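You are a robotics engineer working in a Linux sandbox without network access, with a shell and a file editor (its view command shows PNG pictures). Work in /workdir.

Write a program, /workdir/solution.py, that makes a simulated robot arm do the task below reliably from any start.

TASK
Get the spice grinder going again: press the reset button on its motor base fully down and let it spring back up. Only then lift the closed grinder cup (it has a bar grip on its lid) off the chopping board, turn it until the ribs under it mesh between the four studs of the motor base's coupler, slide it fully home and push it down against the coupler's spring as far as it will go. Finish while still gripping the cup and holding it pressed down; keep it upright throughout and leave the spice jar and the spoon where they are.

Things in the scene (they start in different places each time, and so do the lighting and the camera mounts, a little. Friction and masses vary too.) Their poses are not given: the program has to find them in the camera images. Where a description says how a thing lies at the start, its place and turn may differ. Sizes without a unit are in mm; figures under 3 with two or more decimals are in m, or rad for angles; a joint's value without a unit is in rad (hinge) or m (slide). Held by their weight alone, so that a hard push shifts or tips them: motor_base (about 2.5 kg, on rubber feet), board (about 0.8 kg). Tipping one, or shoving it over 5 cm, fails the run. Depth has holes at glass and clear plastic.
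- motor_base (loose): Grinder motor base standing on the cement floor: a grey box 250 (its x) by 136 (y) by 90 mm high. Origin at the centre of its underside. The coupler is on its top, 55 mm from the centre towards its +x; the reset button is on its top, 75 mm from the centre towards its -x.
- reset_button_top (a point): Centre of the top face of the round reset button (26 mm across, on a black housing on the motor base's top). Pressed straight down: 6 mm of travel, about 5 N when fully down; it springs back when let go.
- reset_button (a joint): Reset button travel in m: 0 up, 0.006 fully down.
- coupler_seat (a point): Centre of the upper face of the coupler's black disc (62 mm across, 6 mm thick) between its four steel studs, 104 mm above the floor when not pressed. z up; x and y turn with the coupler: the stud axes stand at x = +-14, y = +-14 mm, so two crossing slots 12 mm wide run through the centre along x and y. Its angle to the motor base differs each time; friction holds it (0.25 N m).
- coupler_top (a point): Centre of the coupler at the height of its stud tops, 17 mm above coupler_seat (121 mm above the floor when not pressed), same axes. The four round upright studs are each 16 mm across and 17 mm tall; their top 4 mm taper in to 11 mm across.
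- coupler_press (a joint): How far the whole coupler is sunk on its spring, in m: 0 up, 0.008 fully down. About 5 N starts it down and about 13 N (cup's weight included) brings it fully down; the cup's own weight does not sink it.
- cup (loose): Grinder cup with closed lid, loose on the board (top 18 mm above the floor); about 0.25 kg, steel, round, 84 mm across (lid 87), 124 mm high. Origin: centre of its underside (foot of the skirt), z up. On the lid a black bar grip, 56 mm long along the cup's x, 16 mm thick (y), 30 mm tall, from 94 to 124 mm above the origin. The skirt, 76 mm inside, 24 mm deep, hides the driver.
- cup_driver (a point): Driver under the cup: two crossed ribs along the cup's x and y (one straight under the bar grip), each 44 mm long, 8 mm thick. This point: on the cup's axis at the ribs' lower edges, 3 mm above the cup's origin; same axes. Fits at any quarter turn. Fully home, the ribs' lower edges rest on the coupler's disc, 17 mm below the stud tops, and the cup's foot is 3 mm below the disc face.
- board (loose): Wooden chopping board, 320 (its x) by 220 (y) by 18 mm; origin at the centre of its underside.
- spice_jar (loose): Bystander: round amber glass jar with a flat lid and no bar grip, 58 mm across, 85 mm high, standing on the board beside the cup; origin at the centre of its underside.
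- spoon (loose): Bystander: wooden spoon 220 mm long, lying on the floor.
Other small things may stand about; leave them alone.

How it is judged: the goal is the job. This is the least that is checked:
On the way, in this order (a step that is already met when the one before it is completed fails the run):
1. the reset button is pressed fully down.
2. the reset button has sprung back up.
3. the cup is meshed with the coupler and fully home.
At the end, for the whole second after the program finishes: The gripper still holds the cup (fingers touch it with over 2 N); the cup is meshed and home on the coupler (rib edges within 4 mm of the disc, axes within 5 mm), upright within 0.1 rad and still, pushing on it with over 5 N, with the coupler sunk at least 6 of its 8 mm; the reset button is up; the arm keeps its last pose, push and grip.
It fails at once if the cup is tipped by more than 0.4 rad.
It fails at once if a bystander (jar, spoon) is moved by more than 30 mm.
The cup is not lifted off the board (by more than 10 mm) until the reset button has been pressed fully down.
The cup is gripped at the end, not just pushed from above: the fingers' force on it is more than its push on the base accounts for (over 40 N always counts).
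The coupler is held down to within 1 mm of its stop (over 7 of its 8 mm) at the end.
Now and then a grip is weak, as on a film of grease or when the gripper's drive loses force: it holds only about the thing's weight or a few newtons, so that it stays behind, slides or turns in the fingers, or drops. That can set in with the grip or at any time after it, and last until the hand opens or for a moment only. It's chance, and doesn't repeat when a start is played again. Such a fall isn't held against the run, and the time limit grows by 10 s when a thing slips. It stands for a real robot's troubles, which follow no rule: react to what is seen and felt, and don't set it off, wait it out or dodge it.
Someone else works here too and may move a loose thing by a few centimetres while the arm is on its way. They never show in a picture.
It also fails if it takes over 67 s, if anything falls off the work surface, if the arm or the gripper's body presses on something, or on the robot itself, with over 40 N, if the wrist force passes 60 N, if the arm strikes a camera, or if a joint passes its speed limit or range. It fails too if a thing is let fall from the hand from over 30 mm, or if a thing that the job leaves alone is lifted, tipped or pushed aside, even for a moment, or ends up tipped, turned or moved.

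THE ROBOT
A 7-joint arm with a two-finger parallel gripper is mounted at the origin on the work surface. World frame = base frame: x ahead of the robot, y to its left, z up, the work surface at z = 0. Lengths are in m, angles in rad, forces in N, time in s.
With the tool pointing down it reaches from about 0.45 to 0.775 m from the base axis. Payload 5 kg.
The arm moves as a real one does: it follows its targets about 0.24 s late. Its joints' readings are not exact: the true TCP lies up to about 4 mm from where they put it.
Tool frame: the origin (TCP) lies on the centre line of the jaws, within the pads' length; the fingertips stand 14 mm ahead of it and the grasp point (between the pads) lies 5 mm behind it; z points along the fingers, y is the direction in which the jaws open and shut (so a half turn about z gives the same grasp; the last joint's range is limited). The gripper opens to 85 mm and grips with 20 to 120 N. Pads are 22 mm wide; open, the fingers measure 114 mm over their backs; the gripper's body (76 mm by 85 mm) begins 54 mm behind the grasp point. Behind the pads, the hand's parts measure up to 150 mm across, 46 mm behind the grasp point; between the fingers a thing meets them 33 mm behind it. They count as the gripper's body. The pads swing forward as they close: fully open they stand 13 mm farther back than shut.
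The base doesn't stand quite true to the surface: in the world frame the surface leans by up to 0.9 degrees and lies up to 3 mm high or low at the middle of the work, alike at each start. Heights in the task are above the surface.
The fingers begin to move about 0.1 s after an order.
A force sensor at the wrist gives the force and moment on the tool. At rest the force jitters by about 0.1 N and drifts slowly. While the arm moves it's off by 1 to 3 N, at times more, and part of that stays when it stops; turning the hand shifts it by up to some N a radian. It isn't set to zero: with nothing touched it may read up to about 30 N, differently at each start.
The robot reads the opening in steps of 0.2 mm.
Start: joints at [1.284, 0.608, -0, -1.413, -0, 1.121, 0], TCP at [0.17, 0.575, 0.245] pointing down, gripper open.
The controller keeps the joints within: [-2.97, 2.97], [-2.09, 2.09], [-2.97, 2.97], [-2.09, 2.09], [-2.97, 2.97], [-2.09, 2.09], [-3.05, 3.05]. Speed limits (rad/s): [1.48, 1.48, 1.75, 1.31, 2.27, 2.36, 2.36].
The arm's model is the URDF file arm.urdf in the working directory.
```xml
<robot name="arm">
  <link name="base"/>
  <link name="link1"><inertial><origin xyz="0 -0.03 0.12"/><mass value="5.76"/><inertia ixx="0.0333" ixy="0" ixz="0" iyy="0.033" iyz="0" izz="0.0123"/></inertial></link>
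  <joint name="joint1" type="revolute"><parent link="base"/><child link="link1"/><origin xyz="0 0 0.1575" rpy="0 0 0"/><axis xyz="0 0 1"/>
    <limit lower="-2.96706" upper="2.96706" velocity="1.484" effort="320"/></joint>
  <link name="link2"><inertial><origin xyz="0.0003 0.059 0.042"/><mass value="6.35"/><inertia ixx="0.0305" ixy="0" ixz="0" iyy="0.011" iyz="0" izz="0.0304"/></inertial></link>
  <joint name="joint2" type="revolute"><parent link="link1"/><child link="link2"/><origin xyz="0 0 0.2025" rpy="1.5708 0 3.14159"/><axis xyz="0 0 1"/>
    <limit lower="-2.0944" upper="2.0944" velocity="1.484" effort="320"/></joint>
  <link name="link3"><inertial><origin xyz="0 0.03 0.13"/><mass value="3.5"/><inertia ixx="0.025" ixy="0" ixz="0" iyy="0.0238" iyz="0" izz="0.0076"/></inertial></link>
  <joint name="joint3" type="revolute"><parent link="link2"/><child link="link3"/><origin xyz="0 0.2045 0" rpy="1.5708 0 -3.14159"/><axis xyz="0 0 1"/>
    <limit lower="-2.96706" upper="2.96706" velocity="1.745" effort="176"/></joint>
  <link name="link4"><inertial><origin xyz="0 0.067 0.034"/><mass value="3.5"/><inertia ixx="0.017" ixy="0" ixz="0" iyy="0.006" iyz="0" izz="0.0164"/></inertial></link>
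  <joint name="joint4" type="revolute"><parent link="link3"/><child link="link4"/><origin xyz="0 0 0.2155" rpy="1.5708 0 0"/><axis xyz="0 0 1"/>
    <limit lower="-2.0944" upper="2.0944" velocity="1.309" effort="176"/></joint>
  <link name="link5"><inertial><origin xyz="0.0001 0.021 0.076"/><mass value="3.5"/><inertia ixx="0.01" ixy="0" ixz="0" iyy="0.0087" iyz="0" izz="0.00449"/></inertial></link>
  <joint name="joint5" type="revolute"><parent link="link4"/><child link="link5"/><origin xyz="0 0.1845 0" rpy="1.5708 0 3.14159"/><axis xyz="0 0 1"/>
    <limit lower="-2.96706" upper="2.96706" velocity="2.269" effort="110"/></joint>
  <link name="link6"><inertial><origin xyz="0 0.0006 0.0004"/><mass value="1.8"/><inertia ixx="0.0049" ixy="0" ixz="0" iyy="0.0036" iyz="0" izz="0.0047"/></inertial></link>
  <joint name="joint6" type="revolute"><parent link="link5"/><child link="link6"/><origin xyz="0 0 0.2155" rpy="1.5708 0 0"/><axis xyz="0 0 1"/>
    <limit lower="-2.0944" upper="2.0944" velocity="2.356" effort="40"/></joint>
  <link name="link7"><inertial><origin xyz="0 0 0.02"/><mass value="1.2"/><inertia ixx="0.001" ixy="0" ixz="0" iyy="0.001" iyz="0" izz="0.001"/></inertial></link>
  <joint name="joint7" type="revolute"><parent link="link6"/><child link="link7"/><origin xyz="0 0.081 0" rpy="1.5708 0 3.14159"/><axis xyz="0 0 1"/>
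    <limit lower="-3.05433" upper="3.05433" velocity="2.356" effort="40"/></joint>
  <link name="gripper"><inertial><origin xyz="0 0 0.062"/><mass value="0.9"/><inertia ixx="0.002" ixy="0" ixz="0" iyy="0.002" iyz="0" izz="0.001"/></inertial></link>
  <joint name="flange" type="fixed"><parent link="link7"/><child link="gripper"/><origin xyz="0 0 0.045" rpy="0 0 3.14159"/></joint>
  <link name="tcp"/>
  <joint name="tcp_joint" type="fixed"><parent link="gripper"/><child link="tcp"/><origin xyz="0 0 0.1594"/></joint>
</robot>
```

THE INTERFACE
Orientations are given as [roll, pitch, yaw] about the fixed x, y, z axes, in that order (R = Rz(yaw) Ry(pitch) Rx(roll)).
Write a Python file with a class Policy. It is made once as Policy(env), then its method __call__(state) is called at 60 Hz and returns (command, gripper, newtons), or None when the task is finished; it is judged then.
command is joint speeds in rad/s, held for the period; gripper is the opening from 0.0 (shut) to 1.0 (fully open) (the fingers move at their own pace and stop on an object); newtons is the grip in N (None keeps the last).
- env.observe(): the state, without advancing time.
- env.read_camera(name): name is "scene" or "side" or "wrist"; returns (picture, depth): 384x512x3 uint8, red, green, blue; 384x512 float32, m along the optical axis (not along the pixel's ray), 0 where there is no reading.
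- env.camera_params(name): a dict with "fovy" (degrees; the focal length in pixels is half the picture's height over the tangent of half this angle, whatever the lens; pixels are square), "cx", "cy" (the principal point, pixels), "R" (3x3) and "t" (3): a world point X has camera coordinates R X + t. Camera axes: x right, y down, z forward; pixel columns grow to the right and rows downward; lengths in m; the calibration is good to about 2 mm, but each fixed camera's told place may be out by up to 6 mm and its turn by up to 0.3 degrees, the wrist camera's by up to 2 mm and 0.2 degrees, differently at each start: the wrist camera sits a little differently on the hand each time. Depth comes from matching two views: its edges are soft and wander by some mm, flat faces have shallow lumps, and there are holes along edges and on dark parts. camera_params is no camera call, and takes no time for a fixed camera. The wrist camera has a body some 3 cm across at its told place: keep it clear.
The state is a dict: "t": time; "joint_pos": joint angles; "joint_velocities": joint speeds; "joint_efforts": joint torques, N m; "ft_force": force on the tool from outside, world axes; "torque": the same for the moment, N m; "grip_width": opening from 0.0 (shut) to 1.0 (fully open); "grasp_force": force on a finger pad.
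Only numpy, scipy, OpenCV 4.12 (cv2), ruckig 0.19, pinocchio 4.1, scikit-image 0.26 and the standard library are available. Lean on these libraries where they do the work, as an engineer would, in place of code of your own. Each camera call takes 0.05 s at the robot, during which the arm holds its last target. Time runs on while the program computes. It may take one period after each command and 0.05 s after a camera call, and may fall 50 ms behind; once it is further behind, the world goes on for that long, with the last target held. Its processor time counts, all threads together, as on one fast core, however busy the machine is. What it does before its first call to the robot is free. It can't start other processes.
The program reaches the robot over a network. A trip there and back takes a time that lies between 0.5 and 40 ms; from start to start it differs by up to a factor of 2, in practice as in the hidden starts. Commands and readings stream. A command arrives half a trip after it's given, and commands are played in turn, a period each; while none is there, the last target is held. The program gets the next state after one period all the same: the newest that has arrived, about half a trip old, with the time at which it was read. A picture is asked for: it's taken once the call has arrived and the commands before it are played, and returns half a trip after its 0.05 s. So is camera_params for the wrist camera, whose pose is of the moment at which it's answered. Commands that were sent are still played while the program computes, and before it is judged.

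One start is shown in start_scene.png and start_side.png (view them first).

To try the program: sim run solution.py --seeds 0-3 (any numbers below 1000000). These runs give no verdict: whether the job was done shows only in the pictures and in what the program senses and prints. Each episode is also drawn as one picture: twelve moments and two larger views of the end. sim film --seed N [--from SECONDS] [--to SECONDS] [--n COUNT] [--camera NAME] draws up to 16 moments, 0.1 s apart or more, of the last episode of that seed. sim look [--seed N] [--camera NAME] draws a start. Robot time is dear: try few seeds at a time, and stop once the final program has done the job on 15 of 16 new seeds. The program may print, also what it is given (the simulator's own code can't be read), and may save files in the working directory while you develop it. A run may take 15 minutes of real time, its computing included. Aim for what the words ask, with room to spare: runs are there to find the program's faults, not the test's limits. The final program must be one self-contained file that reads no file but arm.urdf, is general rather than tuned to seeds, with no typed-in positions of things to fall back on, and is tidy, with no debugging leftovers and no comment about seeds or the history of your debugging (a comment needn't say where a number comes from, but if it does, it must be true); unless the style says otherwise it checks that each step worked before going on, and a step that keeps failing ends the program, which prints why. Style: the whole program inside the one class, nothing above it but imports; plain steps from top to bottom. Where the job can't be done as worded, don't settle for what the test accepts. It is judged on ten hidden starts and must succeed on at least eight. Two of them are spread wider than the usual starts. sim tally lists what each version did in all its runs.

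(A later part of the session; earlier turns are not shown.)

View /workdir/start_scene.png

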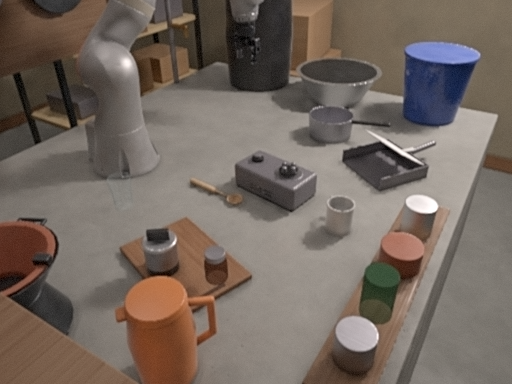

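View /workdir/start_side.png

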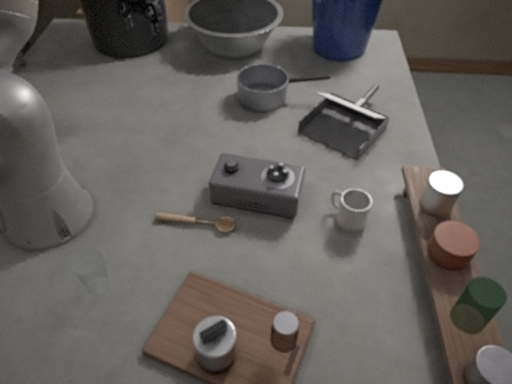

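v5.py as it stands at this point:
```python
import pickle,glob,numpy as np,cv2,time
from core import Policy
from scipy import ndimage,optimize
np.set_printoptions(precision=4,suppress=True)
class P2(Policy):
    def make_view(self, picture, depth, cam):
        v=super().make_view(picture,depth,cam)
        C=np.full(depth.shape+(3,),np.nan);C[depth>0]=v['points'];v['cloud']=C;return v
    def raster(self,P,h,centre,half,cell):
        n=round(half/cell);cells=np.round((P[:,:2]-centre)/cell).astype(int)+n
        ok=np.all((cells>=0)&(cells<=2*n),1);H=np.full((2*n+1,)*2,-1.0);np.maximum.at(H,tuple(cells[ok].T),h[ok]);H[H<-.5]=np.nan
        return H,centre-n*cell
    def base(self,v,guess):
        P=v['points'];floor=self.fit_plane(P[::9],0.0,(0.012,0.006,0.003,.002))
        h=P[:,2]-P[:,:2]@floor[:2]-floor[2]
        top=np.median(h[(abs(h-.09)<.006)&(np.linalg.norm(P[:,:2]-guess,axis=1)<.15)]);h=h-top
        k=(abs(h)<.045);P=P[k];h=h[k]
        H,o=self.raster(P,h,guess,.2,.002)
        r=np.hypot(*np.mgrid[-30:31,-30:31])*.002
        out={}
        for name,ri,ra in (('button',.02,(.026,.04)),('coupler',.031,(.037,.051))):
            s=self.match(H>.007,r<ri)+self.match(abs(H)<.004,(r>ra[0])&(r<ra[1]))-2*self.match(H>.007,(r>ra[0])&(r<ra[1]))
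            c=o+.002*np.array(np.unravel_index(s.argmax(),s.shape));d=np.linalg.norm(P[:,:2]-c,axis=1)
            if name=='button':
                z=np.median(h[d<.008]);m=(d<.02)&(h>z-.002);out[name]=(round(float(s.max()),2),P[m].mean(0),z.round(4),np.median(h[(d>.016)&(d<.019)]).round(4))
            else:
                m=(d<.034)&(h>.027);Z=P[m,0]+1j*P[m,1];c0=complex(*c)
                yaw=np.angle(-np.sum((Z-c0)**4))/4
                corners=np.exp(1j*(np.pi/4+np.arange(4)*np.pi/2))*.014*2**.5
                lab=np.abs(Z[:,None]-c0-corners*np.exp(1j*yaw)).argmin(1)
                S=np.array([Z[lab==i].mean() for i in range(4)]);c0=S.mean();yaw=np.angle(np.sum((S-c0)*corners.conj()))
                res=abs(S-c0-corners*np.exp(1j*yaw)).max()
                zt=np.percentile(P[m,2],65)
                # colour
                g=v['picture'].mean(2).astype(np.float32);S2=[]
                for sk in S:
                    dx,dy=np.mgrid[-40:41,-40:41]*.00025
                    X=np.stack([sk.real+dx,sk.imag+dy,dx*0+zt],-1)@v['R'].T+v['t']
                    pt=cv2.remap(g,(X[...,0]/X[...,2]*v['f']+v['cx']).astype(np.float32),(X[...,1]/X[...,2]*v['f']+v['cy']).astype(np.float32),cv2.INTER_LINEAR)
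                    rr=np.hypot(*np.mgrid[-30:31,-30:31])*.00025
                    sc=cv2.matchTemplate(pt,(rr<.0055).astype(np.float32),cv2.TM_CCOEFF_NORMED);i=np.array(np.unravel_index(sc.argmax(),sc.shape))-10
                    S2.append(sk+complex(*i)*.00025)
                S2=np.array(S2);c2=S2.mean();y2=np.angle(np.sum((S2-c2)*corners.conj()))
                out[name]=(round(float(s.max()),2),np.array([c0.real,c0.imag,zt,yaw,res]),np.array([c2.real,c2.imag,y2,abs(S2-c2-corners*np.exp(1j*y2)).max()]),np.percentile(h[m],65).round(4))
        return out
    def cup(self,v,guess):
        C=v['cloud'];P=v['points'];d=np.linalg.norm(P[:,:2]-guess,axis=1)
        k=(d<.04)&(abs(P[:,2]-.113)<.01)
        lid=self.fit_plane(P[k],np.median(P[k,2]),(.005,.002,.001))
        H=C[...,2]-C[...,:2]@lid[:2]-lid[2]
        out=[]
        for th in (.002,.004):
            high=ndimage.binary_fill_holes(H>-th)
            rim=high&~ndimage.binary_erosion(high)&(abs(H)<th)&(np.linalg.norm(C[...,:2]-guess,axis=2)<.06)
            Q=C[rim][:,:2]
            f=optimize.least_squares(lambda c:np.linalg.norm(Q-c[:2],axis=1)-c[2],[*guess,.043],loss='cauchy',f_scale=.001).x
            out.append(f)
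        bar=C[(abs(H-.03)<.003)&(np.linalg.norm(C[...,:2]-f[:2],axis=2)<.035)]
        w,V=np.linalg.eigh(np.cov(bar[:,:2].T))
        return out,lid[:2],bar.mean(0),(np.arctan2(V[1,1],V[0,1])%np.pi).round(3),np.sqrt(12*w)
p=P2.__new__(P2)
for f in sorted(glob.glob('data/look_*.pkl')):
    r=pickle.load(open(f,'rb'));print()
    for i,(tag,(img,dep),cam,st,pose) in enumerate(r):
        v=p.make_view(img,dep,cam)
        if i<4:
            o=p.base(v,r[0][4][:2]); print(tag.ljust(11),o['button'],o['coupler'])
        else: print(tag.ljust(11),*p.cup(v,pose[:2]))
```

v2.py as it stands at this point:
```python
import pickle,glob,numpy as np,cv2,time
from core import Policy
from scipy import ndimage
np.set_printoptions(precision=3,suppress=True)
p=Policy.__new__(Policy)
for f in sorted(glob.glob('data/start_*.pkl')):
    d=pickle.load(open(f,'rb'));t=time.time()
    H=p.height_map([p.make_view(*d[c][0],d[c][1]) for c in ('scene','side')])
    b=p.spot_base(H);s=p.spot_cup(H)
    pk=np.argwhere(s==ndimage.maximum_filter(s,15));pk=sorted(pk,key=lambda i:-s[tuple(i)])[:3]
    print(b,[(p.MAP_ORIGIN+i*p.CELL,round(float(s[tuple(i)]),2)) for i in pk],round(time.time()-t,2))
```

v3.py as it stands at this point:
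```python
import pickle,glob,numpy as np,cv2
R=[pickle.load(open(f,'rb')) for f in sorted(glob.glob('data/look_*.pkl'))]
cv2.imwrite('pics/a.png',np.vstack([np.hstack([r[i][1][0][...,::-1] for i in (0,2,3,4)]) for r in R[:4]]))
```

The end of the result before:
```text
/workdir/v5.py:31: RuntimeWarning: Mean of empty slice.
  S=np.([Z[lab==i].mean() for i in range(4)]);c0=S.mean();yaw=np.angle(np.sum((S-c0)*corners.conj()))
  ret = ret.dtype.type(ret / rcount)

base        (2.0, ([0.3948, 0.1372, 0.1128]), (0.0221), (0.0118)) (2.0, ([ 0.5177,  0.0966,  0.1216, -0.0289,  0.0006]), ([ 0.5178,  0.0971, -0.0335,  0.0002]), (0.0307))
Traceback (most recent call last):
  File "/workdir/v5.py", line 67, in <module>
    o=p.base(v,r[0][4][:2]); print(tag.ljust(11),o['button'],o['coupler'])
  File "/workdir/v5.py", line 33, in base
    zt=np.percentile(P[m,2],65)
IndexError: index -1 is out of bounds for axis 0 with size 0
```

```bash
cd /workdir; sed -i "s/            if name=='button':/            if s.max()<1.6: out[name]=round(float(s.max()),2)\n            elif name=='button':/" v5.py; python3 v5.py 2>&1 | sed 's/array//g;s/np.float64//g;s/[()]//g'
```

```text

base        2.0, [0.3948, 0.1372, 0.1128], 0.0221, 0.0118 2.0, [ 0.5177,  0.0966,  0.1216, -0.0289,  0.0006], [ 0.5178,  0.0971, -0.0335,  0.0002], 0.0307
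button      2.0, [0.4125, 0.1294, 0.1122], 0.022, 0.0118 1.52
coupler     1.31 1.99, [ 0.5358,  0.0879,  0.1217, -0.0415,  0.0003], [ 0.5353,  0.0881, -0.0347,  0.0002], 0.0308
coupler_far 1.99, [0.4118, 0.1286, 0.1127], 0.0222, 0.0121 1.99, [ 0.5336,  0.088 ,  0.1214, -0.041 ,  0.0008], [ 0.534 ,  0.0885, -0.0318,  0.0002], 0.0308
cup         [[ 0.5731, -0.2049,  0.0405], [ 0.573 , -0.2048,  0.0411]] [-0.0104 -0.0112] [ 0.5737 -0.2053  0.1455] 2.898 [0.0136 0.0531]
cup_near    [[ 0.5737, -0.2058,  0.0408], [ 0.5735, -0.2059,  0.0414]] [-0.0076 -0.0164] [ 0.5755 -0.2055  0.1454] 2.906 [0.0143 0.0529]

base        1.99, [0.542 , 0.2249, 0.111 ], 0.022, 0.0119 1.99, [ 0.6622,  0.1777,  0.1197, -0.3075,  0.0009], [ 0.6619,  0.1781, -0.3145,  0.0002], 0.0309
button      2.0, [0.5424, 0.2264, 0.1109], 0.0221, 0.012 1.5
coupler     1.32 2.0, [ 0.6633,  0.1773,  0.1205, -0.314 ,  0.0005], [ 0.6625,  0.1777, -0.3169,  0.0002], 0.0309
coupler_far 2.0, [0.5409, 0.2263, 0.1109], 0.0219, 0.012 1.99, [ 0.6613,  0.1776,  0.1198, -0.3135,  0.0007], [ 0.6613,  0.1785, -0.315 ,  0.0002], 0.031
cup         [[ 0.4132, -0.1602,  0.0406], [ 0.413 , -0.16  ,  0.0412]] [-0.0051 -0.0073] [ 0.4141 -0.1605  0.1448] 2.951 [0.0143 0.0523]
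cup_near    [[ 0.4139, -0.1613,  0.0411], [ 0.4135, -0.1613,  0.0418]] [-0.0113 -0.0094] [ 0.4159 -0.1613  0.1449] 2.937 [0.0144 0.0536]

base        1.98, [ 0.441 , -0.2977,  0.1178], 0.022, 0.0116 1.99, [ 0.5691, -0.2879,  0.126 ,  0.3032,  0.0006], [ 0.5691, -0.2862,  0.3035,  0.0002], 0.0307
button      2.0, [ 0.4404, -0.2971,  0.1176], 0.022, 0.012 1.49
coupler     0.74 1.95, [ 0.5708, -0.2887,  0.1265,  0.3059,  0.0006], [ 0.57  , -0.2873,  0.3002,  0.0003], 0.0308
coupler_far 1.71, [ 0.4407, -0.2967,  0.1183], 0.0221, 0.0116 2.0, [ 0.5698, -0.2871,  0.1259,  0.3023,  0.0007], [ 0.5696, -0.2862,  0.3051,  0.0001], 0.0308
cup         [[0.46  , 0.2825, 0.0405], [0.4597, 0.2824, 0.0412]] [-0.008  -0.0107] [0.461  0.2832 0.1407] 1.281 [0.0143 0.052 ]
cup_near    [[0.4606, 0.2825, 0.041 ], [0.4605, 0.2823, 0.0416]] [-0.0067 -0.016 ] [0.4612 0.2843 0.1406] 1.272 [0.0142 0.0534]

base        1.88, [ 0.5185, -0.186 ,  0.1152], 0.0222, 0.0119 1.99, [ 0.6396, -0.1392,  0.1229,  0.218 ,  0.0007], [ 0.6402, -0.1386,  0.2139,  0.0003], 0.0308
button      2.0, [ 0.5195, -0.1852,  0.1151], 0.0221, 0.012 1.52
coupler     0.88 1.99, [ 0.6413, -0.1401,  0.1236,  0.2121,  0.0005], [ 0.6411, -0.1394,  0.2128,  0.0003], 0.0308
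coupler_far 1.92, [ 0.5185, -0.1854,  0.1151], 0.022, 0.0123 2.0, [ 0.6397, -0.1389,  0.1228,  0.214 ,  0.0005], [ 0.6407, -0.1383,  0.2172,  0.0002], 0.0308
cup         [[0.5959, 0.2248, 0.0407], [0.5957, 0.2247, 0.0413]] [-0.0106 -0.0106] [0.5968 0.2253 0.14  ] 1.285 [0.014 0.052]
cup_near    [[0.5957, 0.2236, 0.0411], [0.5954, 0.2234, 0.0418]] [-0.0084 -0.0144] [0.5968 0.2251 0.1402] 1.284 [0.0146 0.0531]

base        2.0, [0.5708, 0.1386, 0.113 ], 0.022, 0.0118 2.0, [0.6925, 0.0983, 0.1215, 0.3454, 0.0008], [0.6924, 0.0988, 0.345 , 0.0002], 0.0306
button      2.0, [0.5709, 0.1403, 0.1116], 0.0219, 0.0119 1.5
coupler     1.04 1.99, [0.6943, 0.0975, 0.1213, 0.3426, 0.0008], [0.6935, 0.0983, 0.3408, 0.0007], 0.0306
coupler_far 2.0, [0.5708, 0.139 , 0.1125], 0.0218, 0.0119 1.99, [0.6916, 0.0979, 0.1213, 0.3406, 0.001 ], [0.6918, 0.0988, 0.3416, 0.0003], 0.0307
cup         [[ 0.4476, -0.261 ,  0.0402], [ 0.4475, -0.2609,  0.0407]] [-0.0041 -0.0063] [ 0.4489 -0.2613  0.1458] 2.918 [0.0139 0.053 ]
cup_near    [[ 0.4477, -0.2605,  0.0409], [ 0.4475, -0.2606,  0.0415]] [-0.0036 -0.0079] [ 0.4497 -0.2605  0.1454] 2.933 [0.0139 0.053 ]

base        1.98, [ 0.3944, -0.3367,  0.1174], 0.0218, 0.0117 2.0, [ 0.5209, -0.358 ,  0.126 , -0.1751,  0.0005], [ 0.5214, -0.3574, -0.178 ,  0.0002], 0.0306
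button      2.0, [ 0.3944, -0.3366,  0.1167], 0.0219, 0.0119 1.51
coupler     0.78 1.98, [ 0.523 , -0.3593,  0.126 , -0.1671,  0.0004], [ 0.5224, -0.3582, -0.1824,  0.0005], 0.0306
coupler_far 1.85, [ 0.3941, -0.3365,  0.1177], 0.0219, 0.0118 2.0, [ 0.5211, -0.3573,  0.126 , -0.1786,  0.0003], [ 0.5217, -0.357 , -0.1804,  0.0002], 0.0308
cup         [[0.6539, 0.2569, 0.0404], [0.6536, 0.2569, 0.041 ]] [-0.0062 -0.0127] [0.6551 0.2568 0.1401] 2.54 [0.0142 0.0529]
cup_near    [[0.6535, 0.2579, 0.0408], [0.6532, 0.2576, 0.0415]] [-0.0058 -0.0121] [0.654  0.259  0.1398] 2.541 [0.0144 0.0523]
```

```bash
cd /workdir; cat > solution.py <<'E'
import cv2
import numpy as np
import pinocchio as pin
import ruckig
from scipy import ndimage, optimize


class Policy:
    """Presses the grinder's reset button, then meshes the cup with the coupler and holds it down.

    The steps are generators that yield one joint-speed command per period. A pose is
    (x, y, z, yaw) of the TCP with the tool pointing down; a plane is (a, b, c) with z = ax + by + c.
    """

    DT = 1 / 60
    SETTLE = 0.55           # time for the lagging arm to reach its target
    TRAVEL_Z = 0.275        # TCP height at which the held cup clears the coupler, jar and mug
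    FINGERTIP = 0.014       # fingertips ahead of the TCP
    GRIP_HEIGHT = 0.0175    # TCP above the lid when gripping the bar
    GRIP_FORCE = 90.0
    BUTTON_FORCE = 12.0
    HOLD_FORCE = 22.0

    BASE_HEIGHT = 0.090
    LID_HEIGHT = 0.094      # lid above the cup's foot
    BAR_HEIGHT = 0.030      # bar top above the lid
    BAR_THICKNESS = 0.016
    HOME_DEPTH = 0.028      # cup's foot below the unpressed stud tops when home and fully down

    def __init__(self, env):
        cv2.setNumThreads(1)
        self.env = env
        self.model = pin.buildModelFromUrdf("arm.urdf")
        self.data = self.model.createData()
        self.tcp = self.model.getFrameId("tcp")
        self.state = env.observe()
        self.q = np.array(self.state["joint_pos"], float)
        self.pose = self.measured_pose()
        self.lean, self.lean_goal = np.zeros(2), np.zeros(2)
        self.opening = 1.0
        self.steps = self.job()

    def __call__(self, state):
        self.state = state
        speeds = next(self.steps, None)
        return None if speeds is None else (speeds, self.opening, self.GRIP_FORCE)

    # ------------------------------------------------------------------ the job

    def job(self):
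        for _ in range(3):
            if (yield from self.find_base()) and (yield from self.press_button()):
                break
        else:
            return self.report("giving up: the reset button could not be pressed and released")

        for _ in range(5):
            if not ((yield from self.find_cup()) and (yield from self.grip_cup())):
                continue
            if not ((yield from self.lift_cup()) and (yield from self.mesh_cup())):
                continue
            if (yield from self.hold_cup_down()):
                return self.report("done: the cup is home, gripped and pressed down")
        return self.report("giving up: the cup could not be brought home on the coupler")

    def report(self, text):
        """Prints the text; returns False so that a failing step can end with it."""
        print(f"{self.state['t']:.1f} s: {text}")
        return False

    def find_base(self):
        """Finds the motor base with the fixed cameras, then its button and coupler from above."""
        self.opening = 1.0
        spot = self.spot_base(self.survey())
        if spot is None:
            yield from self.step_aside()
            return self.report("the fixed cameras do not show the motor base")
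        centre, yaw = spot
        yield from self.travel(centre, self.outward(centre, yaw, np.pi))
        view = self.wrist_view()
        self.button, self.coupler = self.see_button(view, centre, 0.14), self.see_coupler(view, centre, 0.14)
        if self.button is None or self.coupler is None:
            return self.report("the wrist camera does not show the button and the coupler")
        return True

    def press_button(self):
        """Pushes the button to its stop with the shut fingers and sees that it comes back up."""
        self.opening = 0.0
        yaw = self.pose[3]
        hover = self.button["z"] + self.FINGERTIP + 0.065
        yield from self.move([*self.button["xy"], hover, yaw])
        button = self.see_button(self.wrist_view(), self.button["xy"], 0.07)
        if button is None:
            return self.report("lost sight of the button")
        touch = button["z"] + self.FINGERTIP
        yield from self.move([*button["xy"], touch + 0.006, yaw], speed=0.15)
        rest = yield from self.rest_force()
        pressed = yield from self.push(self.BUTTON_FORCE, touch - 0.012, rest)
        depth = touch - self.measured_pose()[2]
        self.report(f"button depth {depth:.4f}")
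        yield from self.move([*button["xy"], hover, yaw], speed=0.15)
        after = self.see_button(self.wrist_view(), button["xy"], 0.07)
        if not pressed or not 0.003 < depth < 0.0105:
            return self.report(f"the button's stop was not felt where expected ({depth * 1000:.1f} mm down)")
        if after is None or np.linalg.norm(after["xy"] - button["xy"]) > 0.006:
            return self.report("the button was not under the fingers")
        if after["height"] < button["height"] - 0.002:
            return self.report("the button did not spring back")
        self.coupler["xy"] += after["xy"] - self.button["xy"]
        return True

    def find_cup(self):
        """Finds the cup with the fixed cameras, then its lid and bar from above."""
        self.opening = 1.0
        centre = self.spot_cup(self.survey())
        if centre is None:
            yield from self.step_aside()
            return self.report("the fixed cameras do not show an upright cup")
        yield from self.travel(centre, self.outward(centre))
        self.cup = self.see_cup(self.wrist_view(), centre)
        return self.cup is not None or self.report("the wrist camera does not show the cup")

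    def grip_cup(self):
        """Comes down around the bar, looking again at each stop in case the cup was moved, and grips."""
        for height in (self.GRIP_HEIGHT + 0.04, self.GRIP_HEIGHT):
            for _ in range(3):
                xy = self.cup["xy"]
                yaw = self.outward(xy, self.cup["yaw"], np.pi) if height > self.GRIP_HEIGHT else self.nearest(self.cup["yaw"], self.pose[3], np.pi)
                yield from self.move([*xy, self.cup["z"] + height, yaw], speed=0.25)
                self.cup = self.see_cup(self.wrist_view(), xy)
                if self.cup is None:
                    return self.report("lost sight of the cup")
                if np.linalg.norm(self.cup["xy"] - xy) < 0.003:
                    break
        self.opening = 0.0
        yield from self.wait(1.2)
        if not self.holding():
            return self.report("the fingers have no firm hold of the bar")
        return True

    def lift_cup(self):
        start = self.pose.copy()
        before = self.cup_in_hand(self.wrist_view())
        for z in (start[2] + 0.015, self.TRAVEL_Z):
            yield from self.move([*start[:2], z, start[3]], speed=0.25)
            held = self.cup_in_hand(self.wrist_view())
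            self.report(f"held {held} {before}")
            if held is None or not self.holding() or abs(held[2] - before[2]) > 0.002:
                yield from self.move(start, speed=0.1)
                return self.report("the cup slipped")
        return True

    def mesh_cup(self):
        xy = self.coupler["xy"]
        yaw = self.outward(xy, self.coupler["yaw"], np.pi / 2)
        yield from self.travel(xy - 0.085 * np.array([np.cos(yaw), np.sin(yaw)]), yaw)
        view = self.wrist_view()
        self.coupler = self.see_coupler(view, xy, 0.07)
        held = self.cup_in_hand(view)
        self.report(f"held {held} {self.coupler}")
        if self.coupler is None or held is None:
            return False
        yaw = self.nearest(self.coupler["yaw"], yaw, np.pi / 2)
        target = np.append(self.coupler["xy"], self.coupler["z"]) - self.orientation(yaw, self.lean_goal) @ held
        yield from self.move([*target[:2], target[2] + 0.03, yaw])
        yield from self.move([*target[:2], target[2] + 0.003, yaw], speed=0.15)
        self.rest = yield from self.rest_force()
        pressed = yield from self.push(self.HOLD_FORCE, target[2] - self.HOME_DEPTH - 0.01, self.rest)
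        self.report(f"depth {target[2] - self.measured_pose()[2]:.4f} {self.pose[:2] - target[:2]}")
        return pressed

    def hold_cup_down(self):
        yield from self.wait(1.0)
        self.report(f"{self.cup_in_hand(self.wrist_view())} {self.state['ft_force'] - self.rest}")
        return True

    # ------------------------------------------------------------------ motion and touch

    def tool(self, q):
        pin.framesForwardKinematics(self.model, self.data, np.asarray(q, float))
        return self.data.oMf[self.tcp].copy()

    def measured_pose(self):
        T = self.tool(self.state["joint_pos"])
        return np.append(T.translation, np.arctan2(T.rotation[1, 0], T.rotation[0, 0]))

    def orientation(self, yaw, lean):
        """The tool pointing down, square to a surface with the given slopes."""
        return pin.exp3(np.array([lean[1], -lean[0], 0.0])) @ pin.rpy.rpyToMatrix(np.pi, 0.0, yaw)

    def nearest(self, angle, reference, period):
        return reference + (angle - reference + period / 2) % period - period / 2

    def outward(self, xy, yaw=None, period=None):
        """The yaw, up to its symmetry, that puts the wrist camera farthest from the arm's base."""
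        bearing = np.arctan2(xy[1], xy[0])
        return bearing if yaw is None else self.nearest(yaw, bearing, period)

    def step_to(self, pose):
        """Joint speeds that take the arm's target to the pose in one period, elbow up."""
        self.pose = np.array(pose, float)
        self.lean += np.clip(self.lean_goal - self.lean, -0.1 * self.DT, 0.1 * self.DT)
        R = self.orientation(self.pose[3], self.lean)
        q, free = self.q.copy(), [0, 1, 3, 4, 5, 6]
        for _ in range(2):
            T = self.tool(q)
            error = np.append(self.pose[:3] - T.translation, pin.log3(R @ T.rotation.T))
            J = pin.computeFrameJacobian(self.model, self.data, q, self.tcp, pin.LOCAL_WORLD_ALIGNED)[:, free]
            q[free] += J.T @ np.linalg.solve(J @ J.T + 1e-4 * np.eye(6), error)
            q = np.clip(q, self.model.lowerPositionLimit + 0.02, self.model.upperPositionLimit - 0.02)
        speeds = (q - self.q) / self.DT
        speeds /= max(1.0, np.max(np.abs(speeds) / (0.8 * self.model.velocityLimit)))
        self.q += speeds * self.DT
        return speeds

    def wait(self, seconds):
        for _ in range(round(seconds / self.DT)):
            yield self.step_to(self.pose)

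    def move(self, goal, speed=0.4, settle=True):
        """A smooth move, planned in cylindrical coordinates so that it swings around the arm's base."""
        plan = ruckig.InputParameter(4)
        plan.current_position, plan.target_position = (
            [np.hypot(p[0], p[1]), np.arctan2(p[1], p[0]), p[2], p[3]] for p in (self.pose, goal))
        limit = speed * np.array([0.7, 1.7, 0.7, 3.0])
        plan.max_velocity, plan.max_acceleration, plan.max_jerk = limit, 3 * limit, 24 * limit
        plan.synchronization = ruckig.Synchronization.Phase
        path = ruckig.Trajectory(4)
        ruckig.Ruckig(4).calculate(plan, path)
        for t in np.arange(self.DT, path.duration + self.DT, self.DT):
            radius, bearing, z, yaw = path.at_time(min(t, path.duration))[0]
            yield self.step_to([radius * np.cos(bearing), radius * np.sin(bearing), z, yaw])
        if settle:
            yield from self.wait(self.SETTLE)

    def travel(self, xy, yaw):
        """Rises to the travel height, then crosses to above xy."""
        if self.pose[2] < self.TRAVEL_Z - 0.04:
            yield from self.move([*self.pose[:2], self.TRAVEL_Z, self.pose[3]], settle=False)
        yield from self.move([*xy, self.TRAVEL_Z, yaw], speed=0.5)

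    def step_aside(self):
        """Swings the arm away from the fixed cameras, out of their view of the work."""
        bearing = min(self.outward(self.pose) + 0.7, 1.2)
        yield from self.travel(0.55 * np.array([np.cos(bearing), np.sin(bearing)]), bearing)

    def rest_force(self):
        readings = []
        for speeds in self.wait(0.15):
            readings.append(self.state["ft_force"])
            yield speeds
        return np.mean(readings, axis=0)

    def push(self, newtons, lowest, rest):
        """Goes down until the force is steady at newtons, giving way sideways; False if it never is."""
        steady = 0
        for _ in range(round(10 / self.DT)):
            force = self.state["ft_force"] - rest
            steady = steady + 1 if abs(force[2] - newtons) < 0.15 * newtons else 0
            if steady > 0.3 / self.DT:
                return True
            if self.pose[2] < lowest:
                break
            down = np.clip(0.0003 * (newtons - force[2]), -0.01, 0.005)
            aside = 0.0002 * (force[:2] - np.clip(force[:2], -1.5, 1.5))
            yield self.step_to(self.pose + self.DT * np.array([*aside, -down, 0.0]))
        return False

    def holding(self):
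        gap = 0.085 * self.state["grip_width"]
        return abs(gap - self.BAR_THICKNESS) < 0.005 and self.state["grasp_force"] > 0.5 * self.GRIP_FORCE

    # ------------------------------------------------------------------ vision

    def point_cloud(self, camera):
        """World point of each pixel, NaN where there is no depth."""
        _, depth = self.env.read_camera(camera)
        lens = self.env.camera_params(camera)
        focal = depth.shape[0] / 2 / np.tan(np.radians(lens["fovy"]) / 2)
        depth = np.where(depth > 0, depth, np.nan)
        row, column = np.indices(depth.shape)
        local = np.stack([(column - lens["cx"]) / focal * depth, (row - lens["cy"]) / focal * depth, depth], -1)
        return (local - lens["t"]) @ lens["R"]

    def above(self, points, plane):
        return points[..., 2] - points[..., :2] @ plane[:2] - plane[2]

    def fit_plane(self, points, z, bands):
        """Fits a near-level plane at about height z to the points within ever narrower bands."""
        plane = np.array([0.0, 0.0, z])
        for band in bands:
            near = points[np.abs(self.above(points, plane)) < band]
            if len(near) < 100:
                return None
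            plane = np.linalg.lstsq(np.c_[near[:, :2], np.ones(len(near))], near[:, 2], rcond=None)[0]
        return plane

    def height_map(self, points, heights, centre, reach, cell):
        """Greatest height in each cell of a square around centre (NaN if unseen), and the cells' places."""
        n = round(reach / cell)
        index = np.round((points[:, :2] - centre) / cell).astype(int) + n
        inside = np.all((index >= 0) & (index <= 2 * n), axis=1)
        grid = np.full((2 * n + 1, 2 * n + 1), np.nan)
        np.fmax.at(grid, tuple(index[inside].T), heights[inside])
        return grid, centre + self.offsets(n, cell)

    def offsets(self, n, cell):
        return np.moveaxis(np.mgrid[-n:n + 1, -n:n + 1], 0, -1) * cell

    def share(self, mask, shape):
        """For each cell, the share of the shape centred on it that the mask covers."""
        kernel = (shape / shape.sum()).astype(np.float32)
        return cv2.filter2D(mask.astype(np.float32), -1, kernel, borderType=cv2.BORDER_CONSTANT)

    def survey(self):
        """Height map of the arm's reach from the fixed cameras, each levelled on the floor it sees."""
        points, heights = [], []
        for camera in ("scene", "side"):
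            cloud = self.point_cloud(camera)
            cloud = cloud[(np.linalg.norm(cloud[..., :2], axis=-1) < 0.95) & (np.abs(cloud[..., 2] - 0.1) < 0.14)]
            points.append(cloud)
            heights.append(self.above(cloud, self.fit_plane(cloud[::20], 0.0, (0.03, 0.012, 0.006, 0.004))))
        return self.height_map(np.vstack(points), np.hstack(heights), np.array([0.4, 0.0]), 0.6, 0.005)

    def spot_base(self, survey):
        """Centre and yaw (up to a half turn) of the best match for the base's top."""
        grid, places = survey
        top = (grid > self.BASE_HEIGHT - 0.012) & (grid < self.BASE_HEIGHT + 0.04)
        best, spot = 0.5, None
        for yaw in np.arange(0, np.pi, np.pi / 24):
            local = self.offsets(34, 0.005) @ pin.rpy.rpyToMatrix(0.0, 0.0, yaw)[:2, :2]
            outside = np.max(np.abs(local) - [0.125, 0.068], axis=-1)
            score = self.share(top, outside < 0) - self.share(top, (outside > 0) & (outside < 0.025))
            if score.max() > best:
                best, spot = score.max(), (places.reshape(-1, 2)[score.argmax()], yaw)
        return spot

    def spot_cup(self, survey):
        """Centre of the best match for a free-standing lid with a bar, on the board or on the floor."""
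        grid, places = survey
        radius = np.linalg.norm(self.offsets(18, 0.005), axis=-1)
        best, spot = 0.6, None
        for lid in (self.LID_HEIGHT + 0.018, self.LID_HEIGHT):
            score = (self.share((grid > lid - 0.014) & (grid < lid + 0.04), radius < 0.043)
                     + 0.5 * self.share(np.abs(grid - lid - 0.024) < 0.014, radius < 0.02)
                     - 1.5 * self.share(grid > lid - 0.07, (radius > 0.055) & (radius < 0.085)))
            if score.max() > best:
                best, spot = score.max(), places.reshape(-1, 2)[score.argmax()]
        return spot

    def wrist_view(self):
        """The wrist camera's cloud; also squares the tool to the floor if enough of it is in view."""
        cloud = self.point_cloud("wrist")
        sample = cloud[::6, ::6].reshape(-1, 3)
        floor = self.fit_plane(sample, 0.0, (0.011, 0.005, 0.002))
        if floor is not None and np.mean(np.abs(self.above(sample, floor)) < 0.002) > 0.25:
            self.lean_goal = floor[:2]
        return cloud

    def see_boss(self, cloud, guess, reach, radius):
        """Points of a round thing standing on the base's top, their heights over it, and its centre."""
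        points = cloud[np.abs(cloud[..., 2] - self.BASE_HEIGHT - 0.015) < 0.04]
        points = points[np.linalg.norm(points[:, :2] - guess, axis=1) < reach + 0.05]
        level = self.above(points, np.append(self.lean_goal, -self.lean_goal @ guess))
        top = level[np.abs(level - self.BASE_HEIGHT) < 0.011]
        if len(top) < 500:
            return None
        heights = level - np.median(top)
        grid, places = self.height_map(points, heights, guess, reach + 0.05, 0.002)
        distance = np.linalg.norm(self.offsets(26, 0.002), axis=-1)
        ring = (distance > radius + 0.006) & (distance < radius + 0.02)
        score = (self.share(grid > 0.007, distance < radius) - 2 * self.share(grid > 0.007, ring)
                 + 0.5 * self.share(np.abs(grid) < 0.004, ring))
        if score.max() < 1.15:
            return None
        centre = places.reshape(-1, 2)[score.argmax()]
        near = np.linalg.norm(points[:, :2] - centre, axis=1) < radius + 0.003
        return points[near], heights[near], centre

    def see_button(self, cloud, guess, reach):
        """Centre of the button's top face and its height over the base."""
        boss = self.see_boss(cloud, guess, reach, 0.020)
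        if boss is None:
            return None
        points, heights, _ = boss
        face = heights > np.percentile(heights, 85) - 0.002
        x, y, z = points[face].mean(axis=0)
        return {"xy": np.array([x, y]), "z": z, "height": np.median(heights[face])}

    def see_coupler(self, cloud, guess, reach):
        """Centre and height of the stud tops, and the slots' yaw up to a quarter turn."""
        boss = self.see_boss(cloud, guess, reach, 0.031)
        if boss is None:
            return None
        points, heights, centre = boss
        tops = points[heights > 0.027]
        spots = (tops[:, :2] - centre) @ [1, 1j]
        square = 0.014 * np.array([1 + 1j, -1 + 1j, -1 - 1j, 1 - 1j])
        yaw = np.angle(-np.sum(spots ** 4)) / 4
        owner = np.abs(spots[:, None] - square * np.exp(1j * yaw)).argmin(axis=1)
        if np.bincount(owner, minlength=4).min() < 30:
            return None
        studs = np.array([spots[owner == i].mean() for i in range(4)])
        shift = studs.mean()
        yaw = np.angle(np.sum((studs - shift) * square.conj()))
        if np.abs(studs - shift - square * np.exp(1j * yaw)).max() > 0.0025:
            return None
        return {"xy": centre + [shift.real, shift.imag], "z": np.percentile(tops[:, 2], 65), "yaw": yaw}

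    def see_cup(self, cloud, guess, z=None):
        """Centre, height and slopes of the lid and the bar's yaw; the lid is sought near height z."""
        distance = np.linalg.norm(cloud[..., :2] - guess, axis=-1)
        low, high = (0.08, 0.215) if z is None else (z - 0.035, z + 0.012)
        points = cloud[(distance < 0.05) & (cloud[..., 2] > low) & (cloud[..., 2] < high)][::3]
        counts, edges = np.histogram(points[:, 2], np.arange(low, high, 0.003))
        lid = self.fit_plane(points, edges[counts.argmax()] + 0.0015, (0.005, 0.003, 0.002, 0.0015))
        if lid is None:
            return None
        heights = self.above(cloud, lid)
        solid = ndimage.binary_fill_holes(heights > -0.003)
        edge = solid & ~ndimage.binary_erosion(solid, border_value=1)
        rim = cloud[edge & (np.abs(heights) < 0.003) & (distance < 0.11)][:, :2]
        if len(rim) < 100:
            return None
        start = np.median(cloud[(np.abs(heights) < 0.002) & (distance < 0.08)][:, :2], axis=0)
        misfit = lambda centre: np.linalg.norm(rim - centre, axis=1) - 0.0413
        xy = optimize.least_squares(misfit, start, loss="cauchy", f_scale=0.001, x_scale=0.01).x
        inside = np.linalg.norm(cloud[..., :2] - xy, axis=-1) < 0.033
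        bar = cloud[inside & (np.abs(heights - self.BAR_HEIGHT) < 0.003)][:, :2] - xy
        if np.sum(np.abs(misfit(xy)) < 0.002) < 100 or len(bar) < 100:
            return None
        yaw = np.angle(np.sum(((bar - bar.mean(axis=0)) @ [1, 1j]) ** 2)) / 2
        return {"xy": xy, "z": lid @ [*xy, 1], "slopes": lid[:2], "yaw": yaw}

    def cup_in_hand(self, cloud):
        """The centre of the held cup's foot in the tool frame."""
        T = self.tool(self.state["joint_pos"])
        cup = self.see_cup(cloud, T.translation[:2], T.translation[2] - self.GRIP_HEIGHT)
        if cup is None:
            return None
        self.report(f"lid {T.actInv(np.append(cup['xy'], cup['z'])).round(4)} tilt {(T.rotation.T @ [*-cup['slopes'], 1]).round(4)} w {self.state['grip_width']*85:.1f} f {self.state['grasp_force']:.1f}")
        return T.actInv(np.append(cup["xy"], cup["z"])) + [0, 0, self.LID_HEIGHT]
E
cat > devtail.py <<'E'

_Base = Policy
class Policy(_Base):
    def __init__(self, env):
        import time
        self.log=[];self.shots=[];self.msgs=[]
        outer=self
        class E:
            def observe(s): return env.observe()
            def read_camera(s,n):
                r=env.read_camera(n);outer.shots.append([n,r,None,outer.state]);return r
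            def camera_params(s,n):
                r=env.camera_params(n);outer.shots[-1][2]=r;return r
        super().__init__(E())
        f=self.state['ft_force'];self.tag=f"{int(time.time())%100000}_{abs(int(f[0]*100))}"
        print('tag',self.tag)
    def dump(self):
        import pickle
        pickle.dump((np.array(self.log),self.shots),open(f"data/run_{self.tag}.pkl","wb"))
    def __call__(self,state):
        try: r=super().__call__(state)
        except Exception:
            self.dump();raise
        self.log.append([state['t'],*self.pose,*self.measured_pose(),*state['ft_force'],*state['torque'],state['grip_width'],state['grasp_force']])
        if r is None: self.dump()
        return r
E
cat > go.sh <<'E'
cat solution.py devtail.py > dev.py; sim run dev.py --seeds $1
E
cat > v6.py <<'E'
import pickle,glob,numpy as np,time
from solution import Policy
np.set_printoptions(precision=4,suppress=True)
p=Policy.__new__(Policy);p.lean_goal=np.zeros(2)
class E:
    def read_camera(s,n): return s.d[n][0]
    def camera_params(s,n): return s.d[n][1]
p.env=E()
for f in sorted(glob.glob('data/start_*.pkl')):
    p.env.d=pickle.load(open(f,'rb'));s=p.survey();print(p.spot_base(s),p.spot_cup(s))
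for f in sorted(glob.glob('data/look_*.pkl'))[:3]:
    r=pickle.load(open(f,'rb'))
    for i,(tag,im,cam,st,pose) in enumerate(r):
        p.env.d={'wrist':(im,cam)};c=p.wrist_view()
        print(tag,*((p.see_button(c,r[0][4][:2],.14),p.see_coupler(c,r[0][4][:2],.14)) if i<4 else (p.see_cup(c,pose[:2]+[.02,.02]),)))
E
python3 v6.py| sed 's/array//g;s/np.float64//g;s/[()]//g' && sh go.sh 0-1; python3 -c "import matplotlib"
```

```text
[ 0.535, -0.315], 0.0 [0.46 0.28]
[0.48, 0.11], 2.8797932657906435 [ 0.58  -0.195]
[ 0.595, -0.165], 0.39269908169872414 [0.6  0.22]
[0.615, 0.195], 2.748893571891069 [ 0.42  -0.155]
[ 0.475, -0.355], 3.010692959690218 [0.655 0.25 ]
[0.64 , 0.115], 2.8797932657906435 [ 0.445 -0.26 ]
[0.5  , 0.275], 3.010692959690218 [ 0.66  -0.065]
[ 0.555, -0.195], 2.8797932657906435 [0.56  0.275]
base {'xy': [0.3949, 0.1371], 'z': 0.1126848647477398, 'height': 0.021837371497560334} {'xy': [0.5177, 0.0966], 'z': 0.12158014330895393, 'yaw': -0.0288560296399302}
button {'xy': [0.4125, 0.1294], 'z': 0.11214335546036759, 'height': 0.02177667368628594} None
coupler None {'xy': [0.5358, 0.0879], 'z': 0.1217160460988666, 'yaw': -0.04135383609031085}
coupler_far {'xy': [0.4118, 0.1285], 'z': 0.11260137557084444, 'height': 0.02183544358622009} {'xy': [0.5336, 0.088 ], 'z': 0.12144136236124686, 'yaw': -0.04101146765049185}
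cup {'xy': [ 0.573 , -0.2049], 'z': 0.11591318214881932, 'slopes': [-0.0107, -0.0153], 'yaw': -0.2429468096463217}
cup_near {'xy': [ 0.5736, -0.2058], 'z': 0.11570689577660463, 'slopes': [-0.0103, -0.0201], 'yaw': -0.23539135932846733}
base {'xy': [0.5419, 0.2249], 'z': 0.11090706613256275, 'height': 0.021742076038375316} {'xy': [0.6622, 0.1777], 'z': 0.119738789584784, 'yaw': -0.307456677623357}
button {'xy': [0.5424, 0.2264], 'z': 0.11082442136032794, 'height': 0.021848158085278763} None
coupler None {'xy': [0.6633, 0.1773], 'z': 0.12045085308837952, 'yaw': -0.3139867576132072}
coupler_far {'xy': [0.541 , 0.2262], 'z': 0.11077586972970685, 'height': 0.02160582087866153} {'xy': [0.6613, 0.1777], 'z': 0.11981088823109368, 'yaw': -0.3133512511176546}
cup {'xy': [ 0.413, -0.16 ], 'z': 0.11480619851636352, 'slopes': [-0.0049, -0.0092], 'yaw': -0.19099795041710002}
cup_near {'xy': [ 0.4138, -0.1613], 'z': 0.11507995076443926, 'slopes': [-0.012 , -0.0109], 'yaw': -0.20450255860234184}
base {'xy': [ 0.441 , -0.2977], 'z': 0.11765264987316995, 'height': 0.021618411917474822} {'xy': [ 0.5691, -0.2879], 'z': 0.12604021611892258, 'yaw': 0.3037754231727396}
button {'xy': [ 0.4404, -0.2971], 'z': 0.11757869129130968, 'height': 0.02186375658435019} None
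coupler None {'xy': [ 0.5708, -0.2887], 'z': 0.12648735946382883, 'yaw': 0.30520011597993113}
coupler_far {'xy': [ 0.4408, -0.2967], 'z': 0.11829832354682518, 'height': 0.02199091032791596} {'xy': [ 0.5698, -0.2871], 'z': 0.1259260941255381, 'yaw': 0.30200472377545073}
cup {'xy': [0.4598, 0.2825], 'z': 0.1107879360135481, 'slopes': [-0.0122, -0.0151], 'yaw': 1.279997344019569}
cup_near {'xy': [0.4606, 0.2825], 'z': 0.11082084786957616, 'slopes': [-0.0101, -0.0196], 'yaw': 1.2716860738665774}
seed 0: ran (37.13 s, 0.29 s of it while the program computed)
  peaks (forces smoothed over 0.04 s; joint_speed as a share of its limit): {'wrist_N': 22.59, 'joint_speed': 0.57}
  printed:
    tag 19026_687
    11.0 s: button depth 0.0076
    19.9 s: lid [0.0011 0.0003 0.0175] tilt [ 4.e-03  7.e-04 -1.e+00] w 14.4 f 87.7
    21.0 s: lid [0.001  0.0004 0.0175] tilt [ 0.0044  0.0024 -1.    ] w 14.4 f 87.8
    21.0 s: held [0.0009669  0.00036018 0.11147584] [0.00106542 0.00033158 0.11147952]
    22.8 s: lid [0.001  0.0003 0.0175] tilt [ 0.0037  0.0029 -1.    ] w 14.4 f 87.8
    22.8 s: held [0.00099736 0.00034377 0.11145189] [0.00106542 0.00033158 0.11147952]
    24.7 s: lid [0.0009 0.0001 0.0176] tilt [ 0.0044  0.002  -1.    ] w 14.4 f 87.9
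    24.7 s: held [0.000856   0.00013902 0.11156651] {'xy': array([0.66161459, 0.1792434 ]), 'z': np.float64(0.1197751094286913), 'yaw': np.float64(-0.3140938977388842)}
    34.7 s: depth 0.0275 [-1.34587307e-04 -2.77555756e-17]
    35.7 s: lid [0.001  0.0004 0.0175] tilt [ 7.2000e-03  5.0000e-04 -1.0001e+00] w 14.4 f 91.4
    35.7 s: [0.00100073 0.00038742 0.11151546] [-3.00887955 -1.17577158 24.24982238]
    35.7 s: done: the cup is home, gripped and pressed down
seed 1: ran (38.62 s, 0.23 s of it while the program computed)
  peaks (forces smoothed over 0.04 s; joint_speed as a share of its limit): {'wrist_N': 23.18, 'joint_speed': 0.57}
  printed:
    tag 19026_202
    12.1 s: button depth 0.0075
    21.5 s: lid [ 0.0012 -0.0017  0.0175] tilt [ 0.0049  0.0014 -1.0002] w 14.4 f 88.6
    22.6 s: lid [ 0.0011 -0.0016  0.0175] tilt [ 0.0042  0.0012 -1.0002] w 14.4 f 87.7
    22.6 s: held [ 0.00107749 -0.00158666  0.11148586] [ 0.00115743 -0.00170899  0.11148049]
    24.4 s: lid [ 0.0011 -0.0017  0.0175] tilt [ 5.2000e-03  9.0000e-04 -1.0002e+00] w 14.4 f 87.8
    24.4 s: held [ 0.0010761  -0.00172278  0.11146801] [ 0.00115743 -0.00170899  0.11148049]
    26.2 s: lid [ 0.0009 -0.0015  0.0175] tilt [ 0.006   0.0011 -1.0002] w 14.4 f 87.8
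    26.2 s: held [ 0.00088973 -0.00146111  0.11150032] {'xy': array([ 0.63841283, -0.13937571]), 'z': np.float64(0.12286850153175648), 'yaw': np.float64(0.21281339438386648)}
    36.3 s: depth 0.0274 [-0.00017779  0.        ]
    37.3 s: lid [ 0.001  -0.0016  0.0174] tilt [ 0.0103  0.0025 -1.0001] w 14.4 f 91.4
    37.3 s: [ 0.00096879 -0.00164807  0.11142382] [-3.28561648  0.86598812 24.45118646]
    37.3 s: done: the cup is home, gripped and pressed down
seed 0 drawn, picture: /workdir/pics/film_16_0.png
seed 1 drawn, picture: /workdir/pics/film_16_1.png
2 run
Traceback (most recent call last):
  File "<string>", line 1, in <module>
    import matplotlib
ModuleNotFoundError: No module named 'matplotlib'
```

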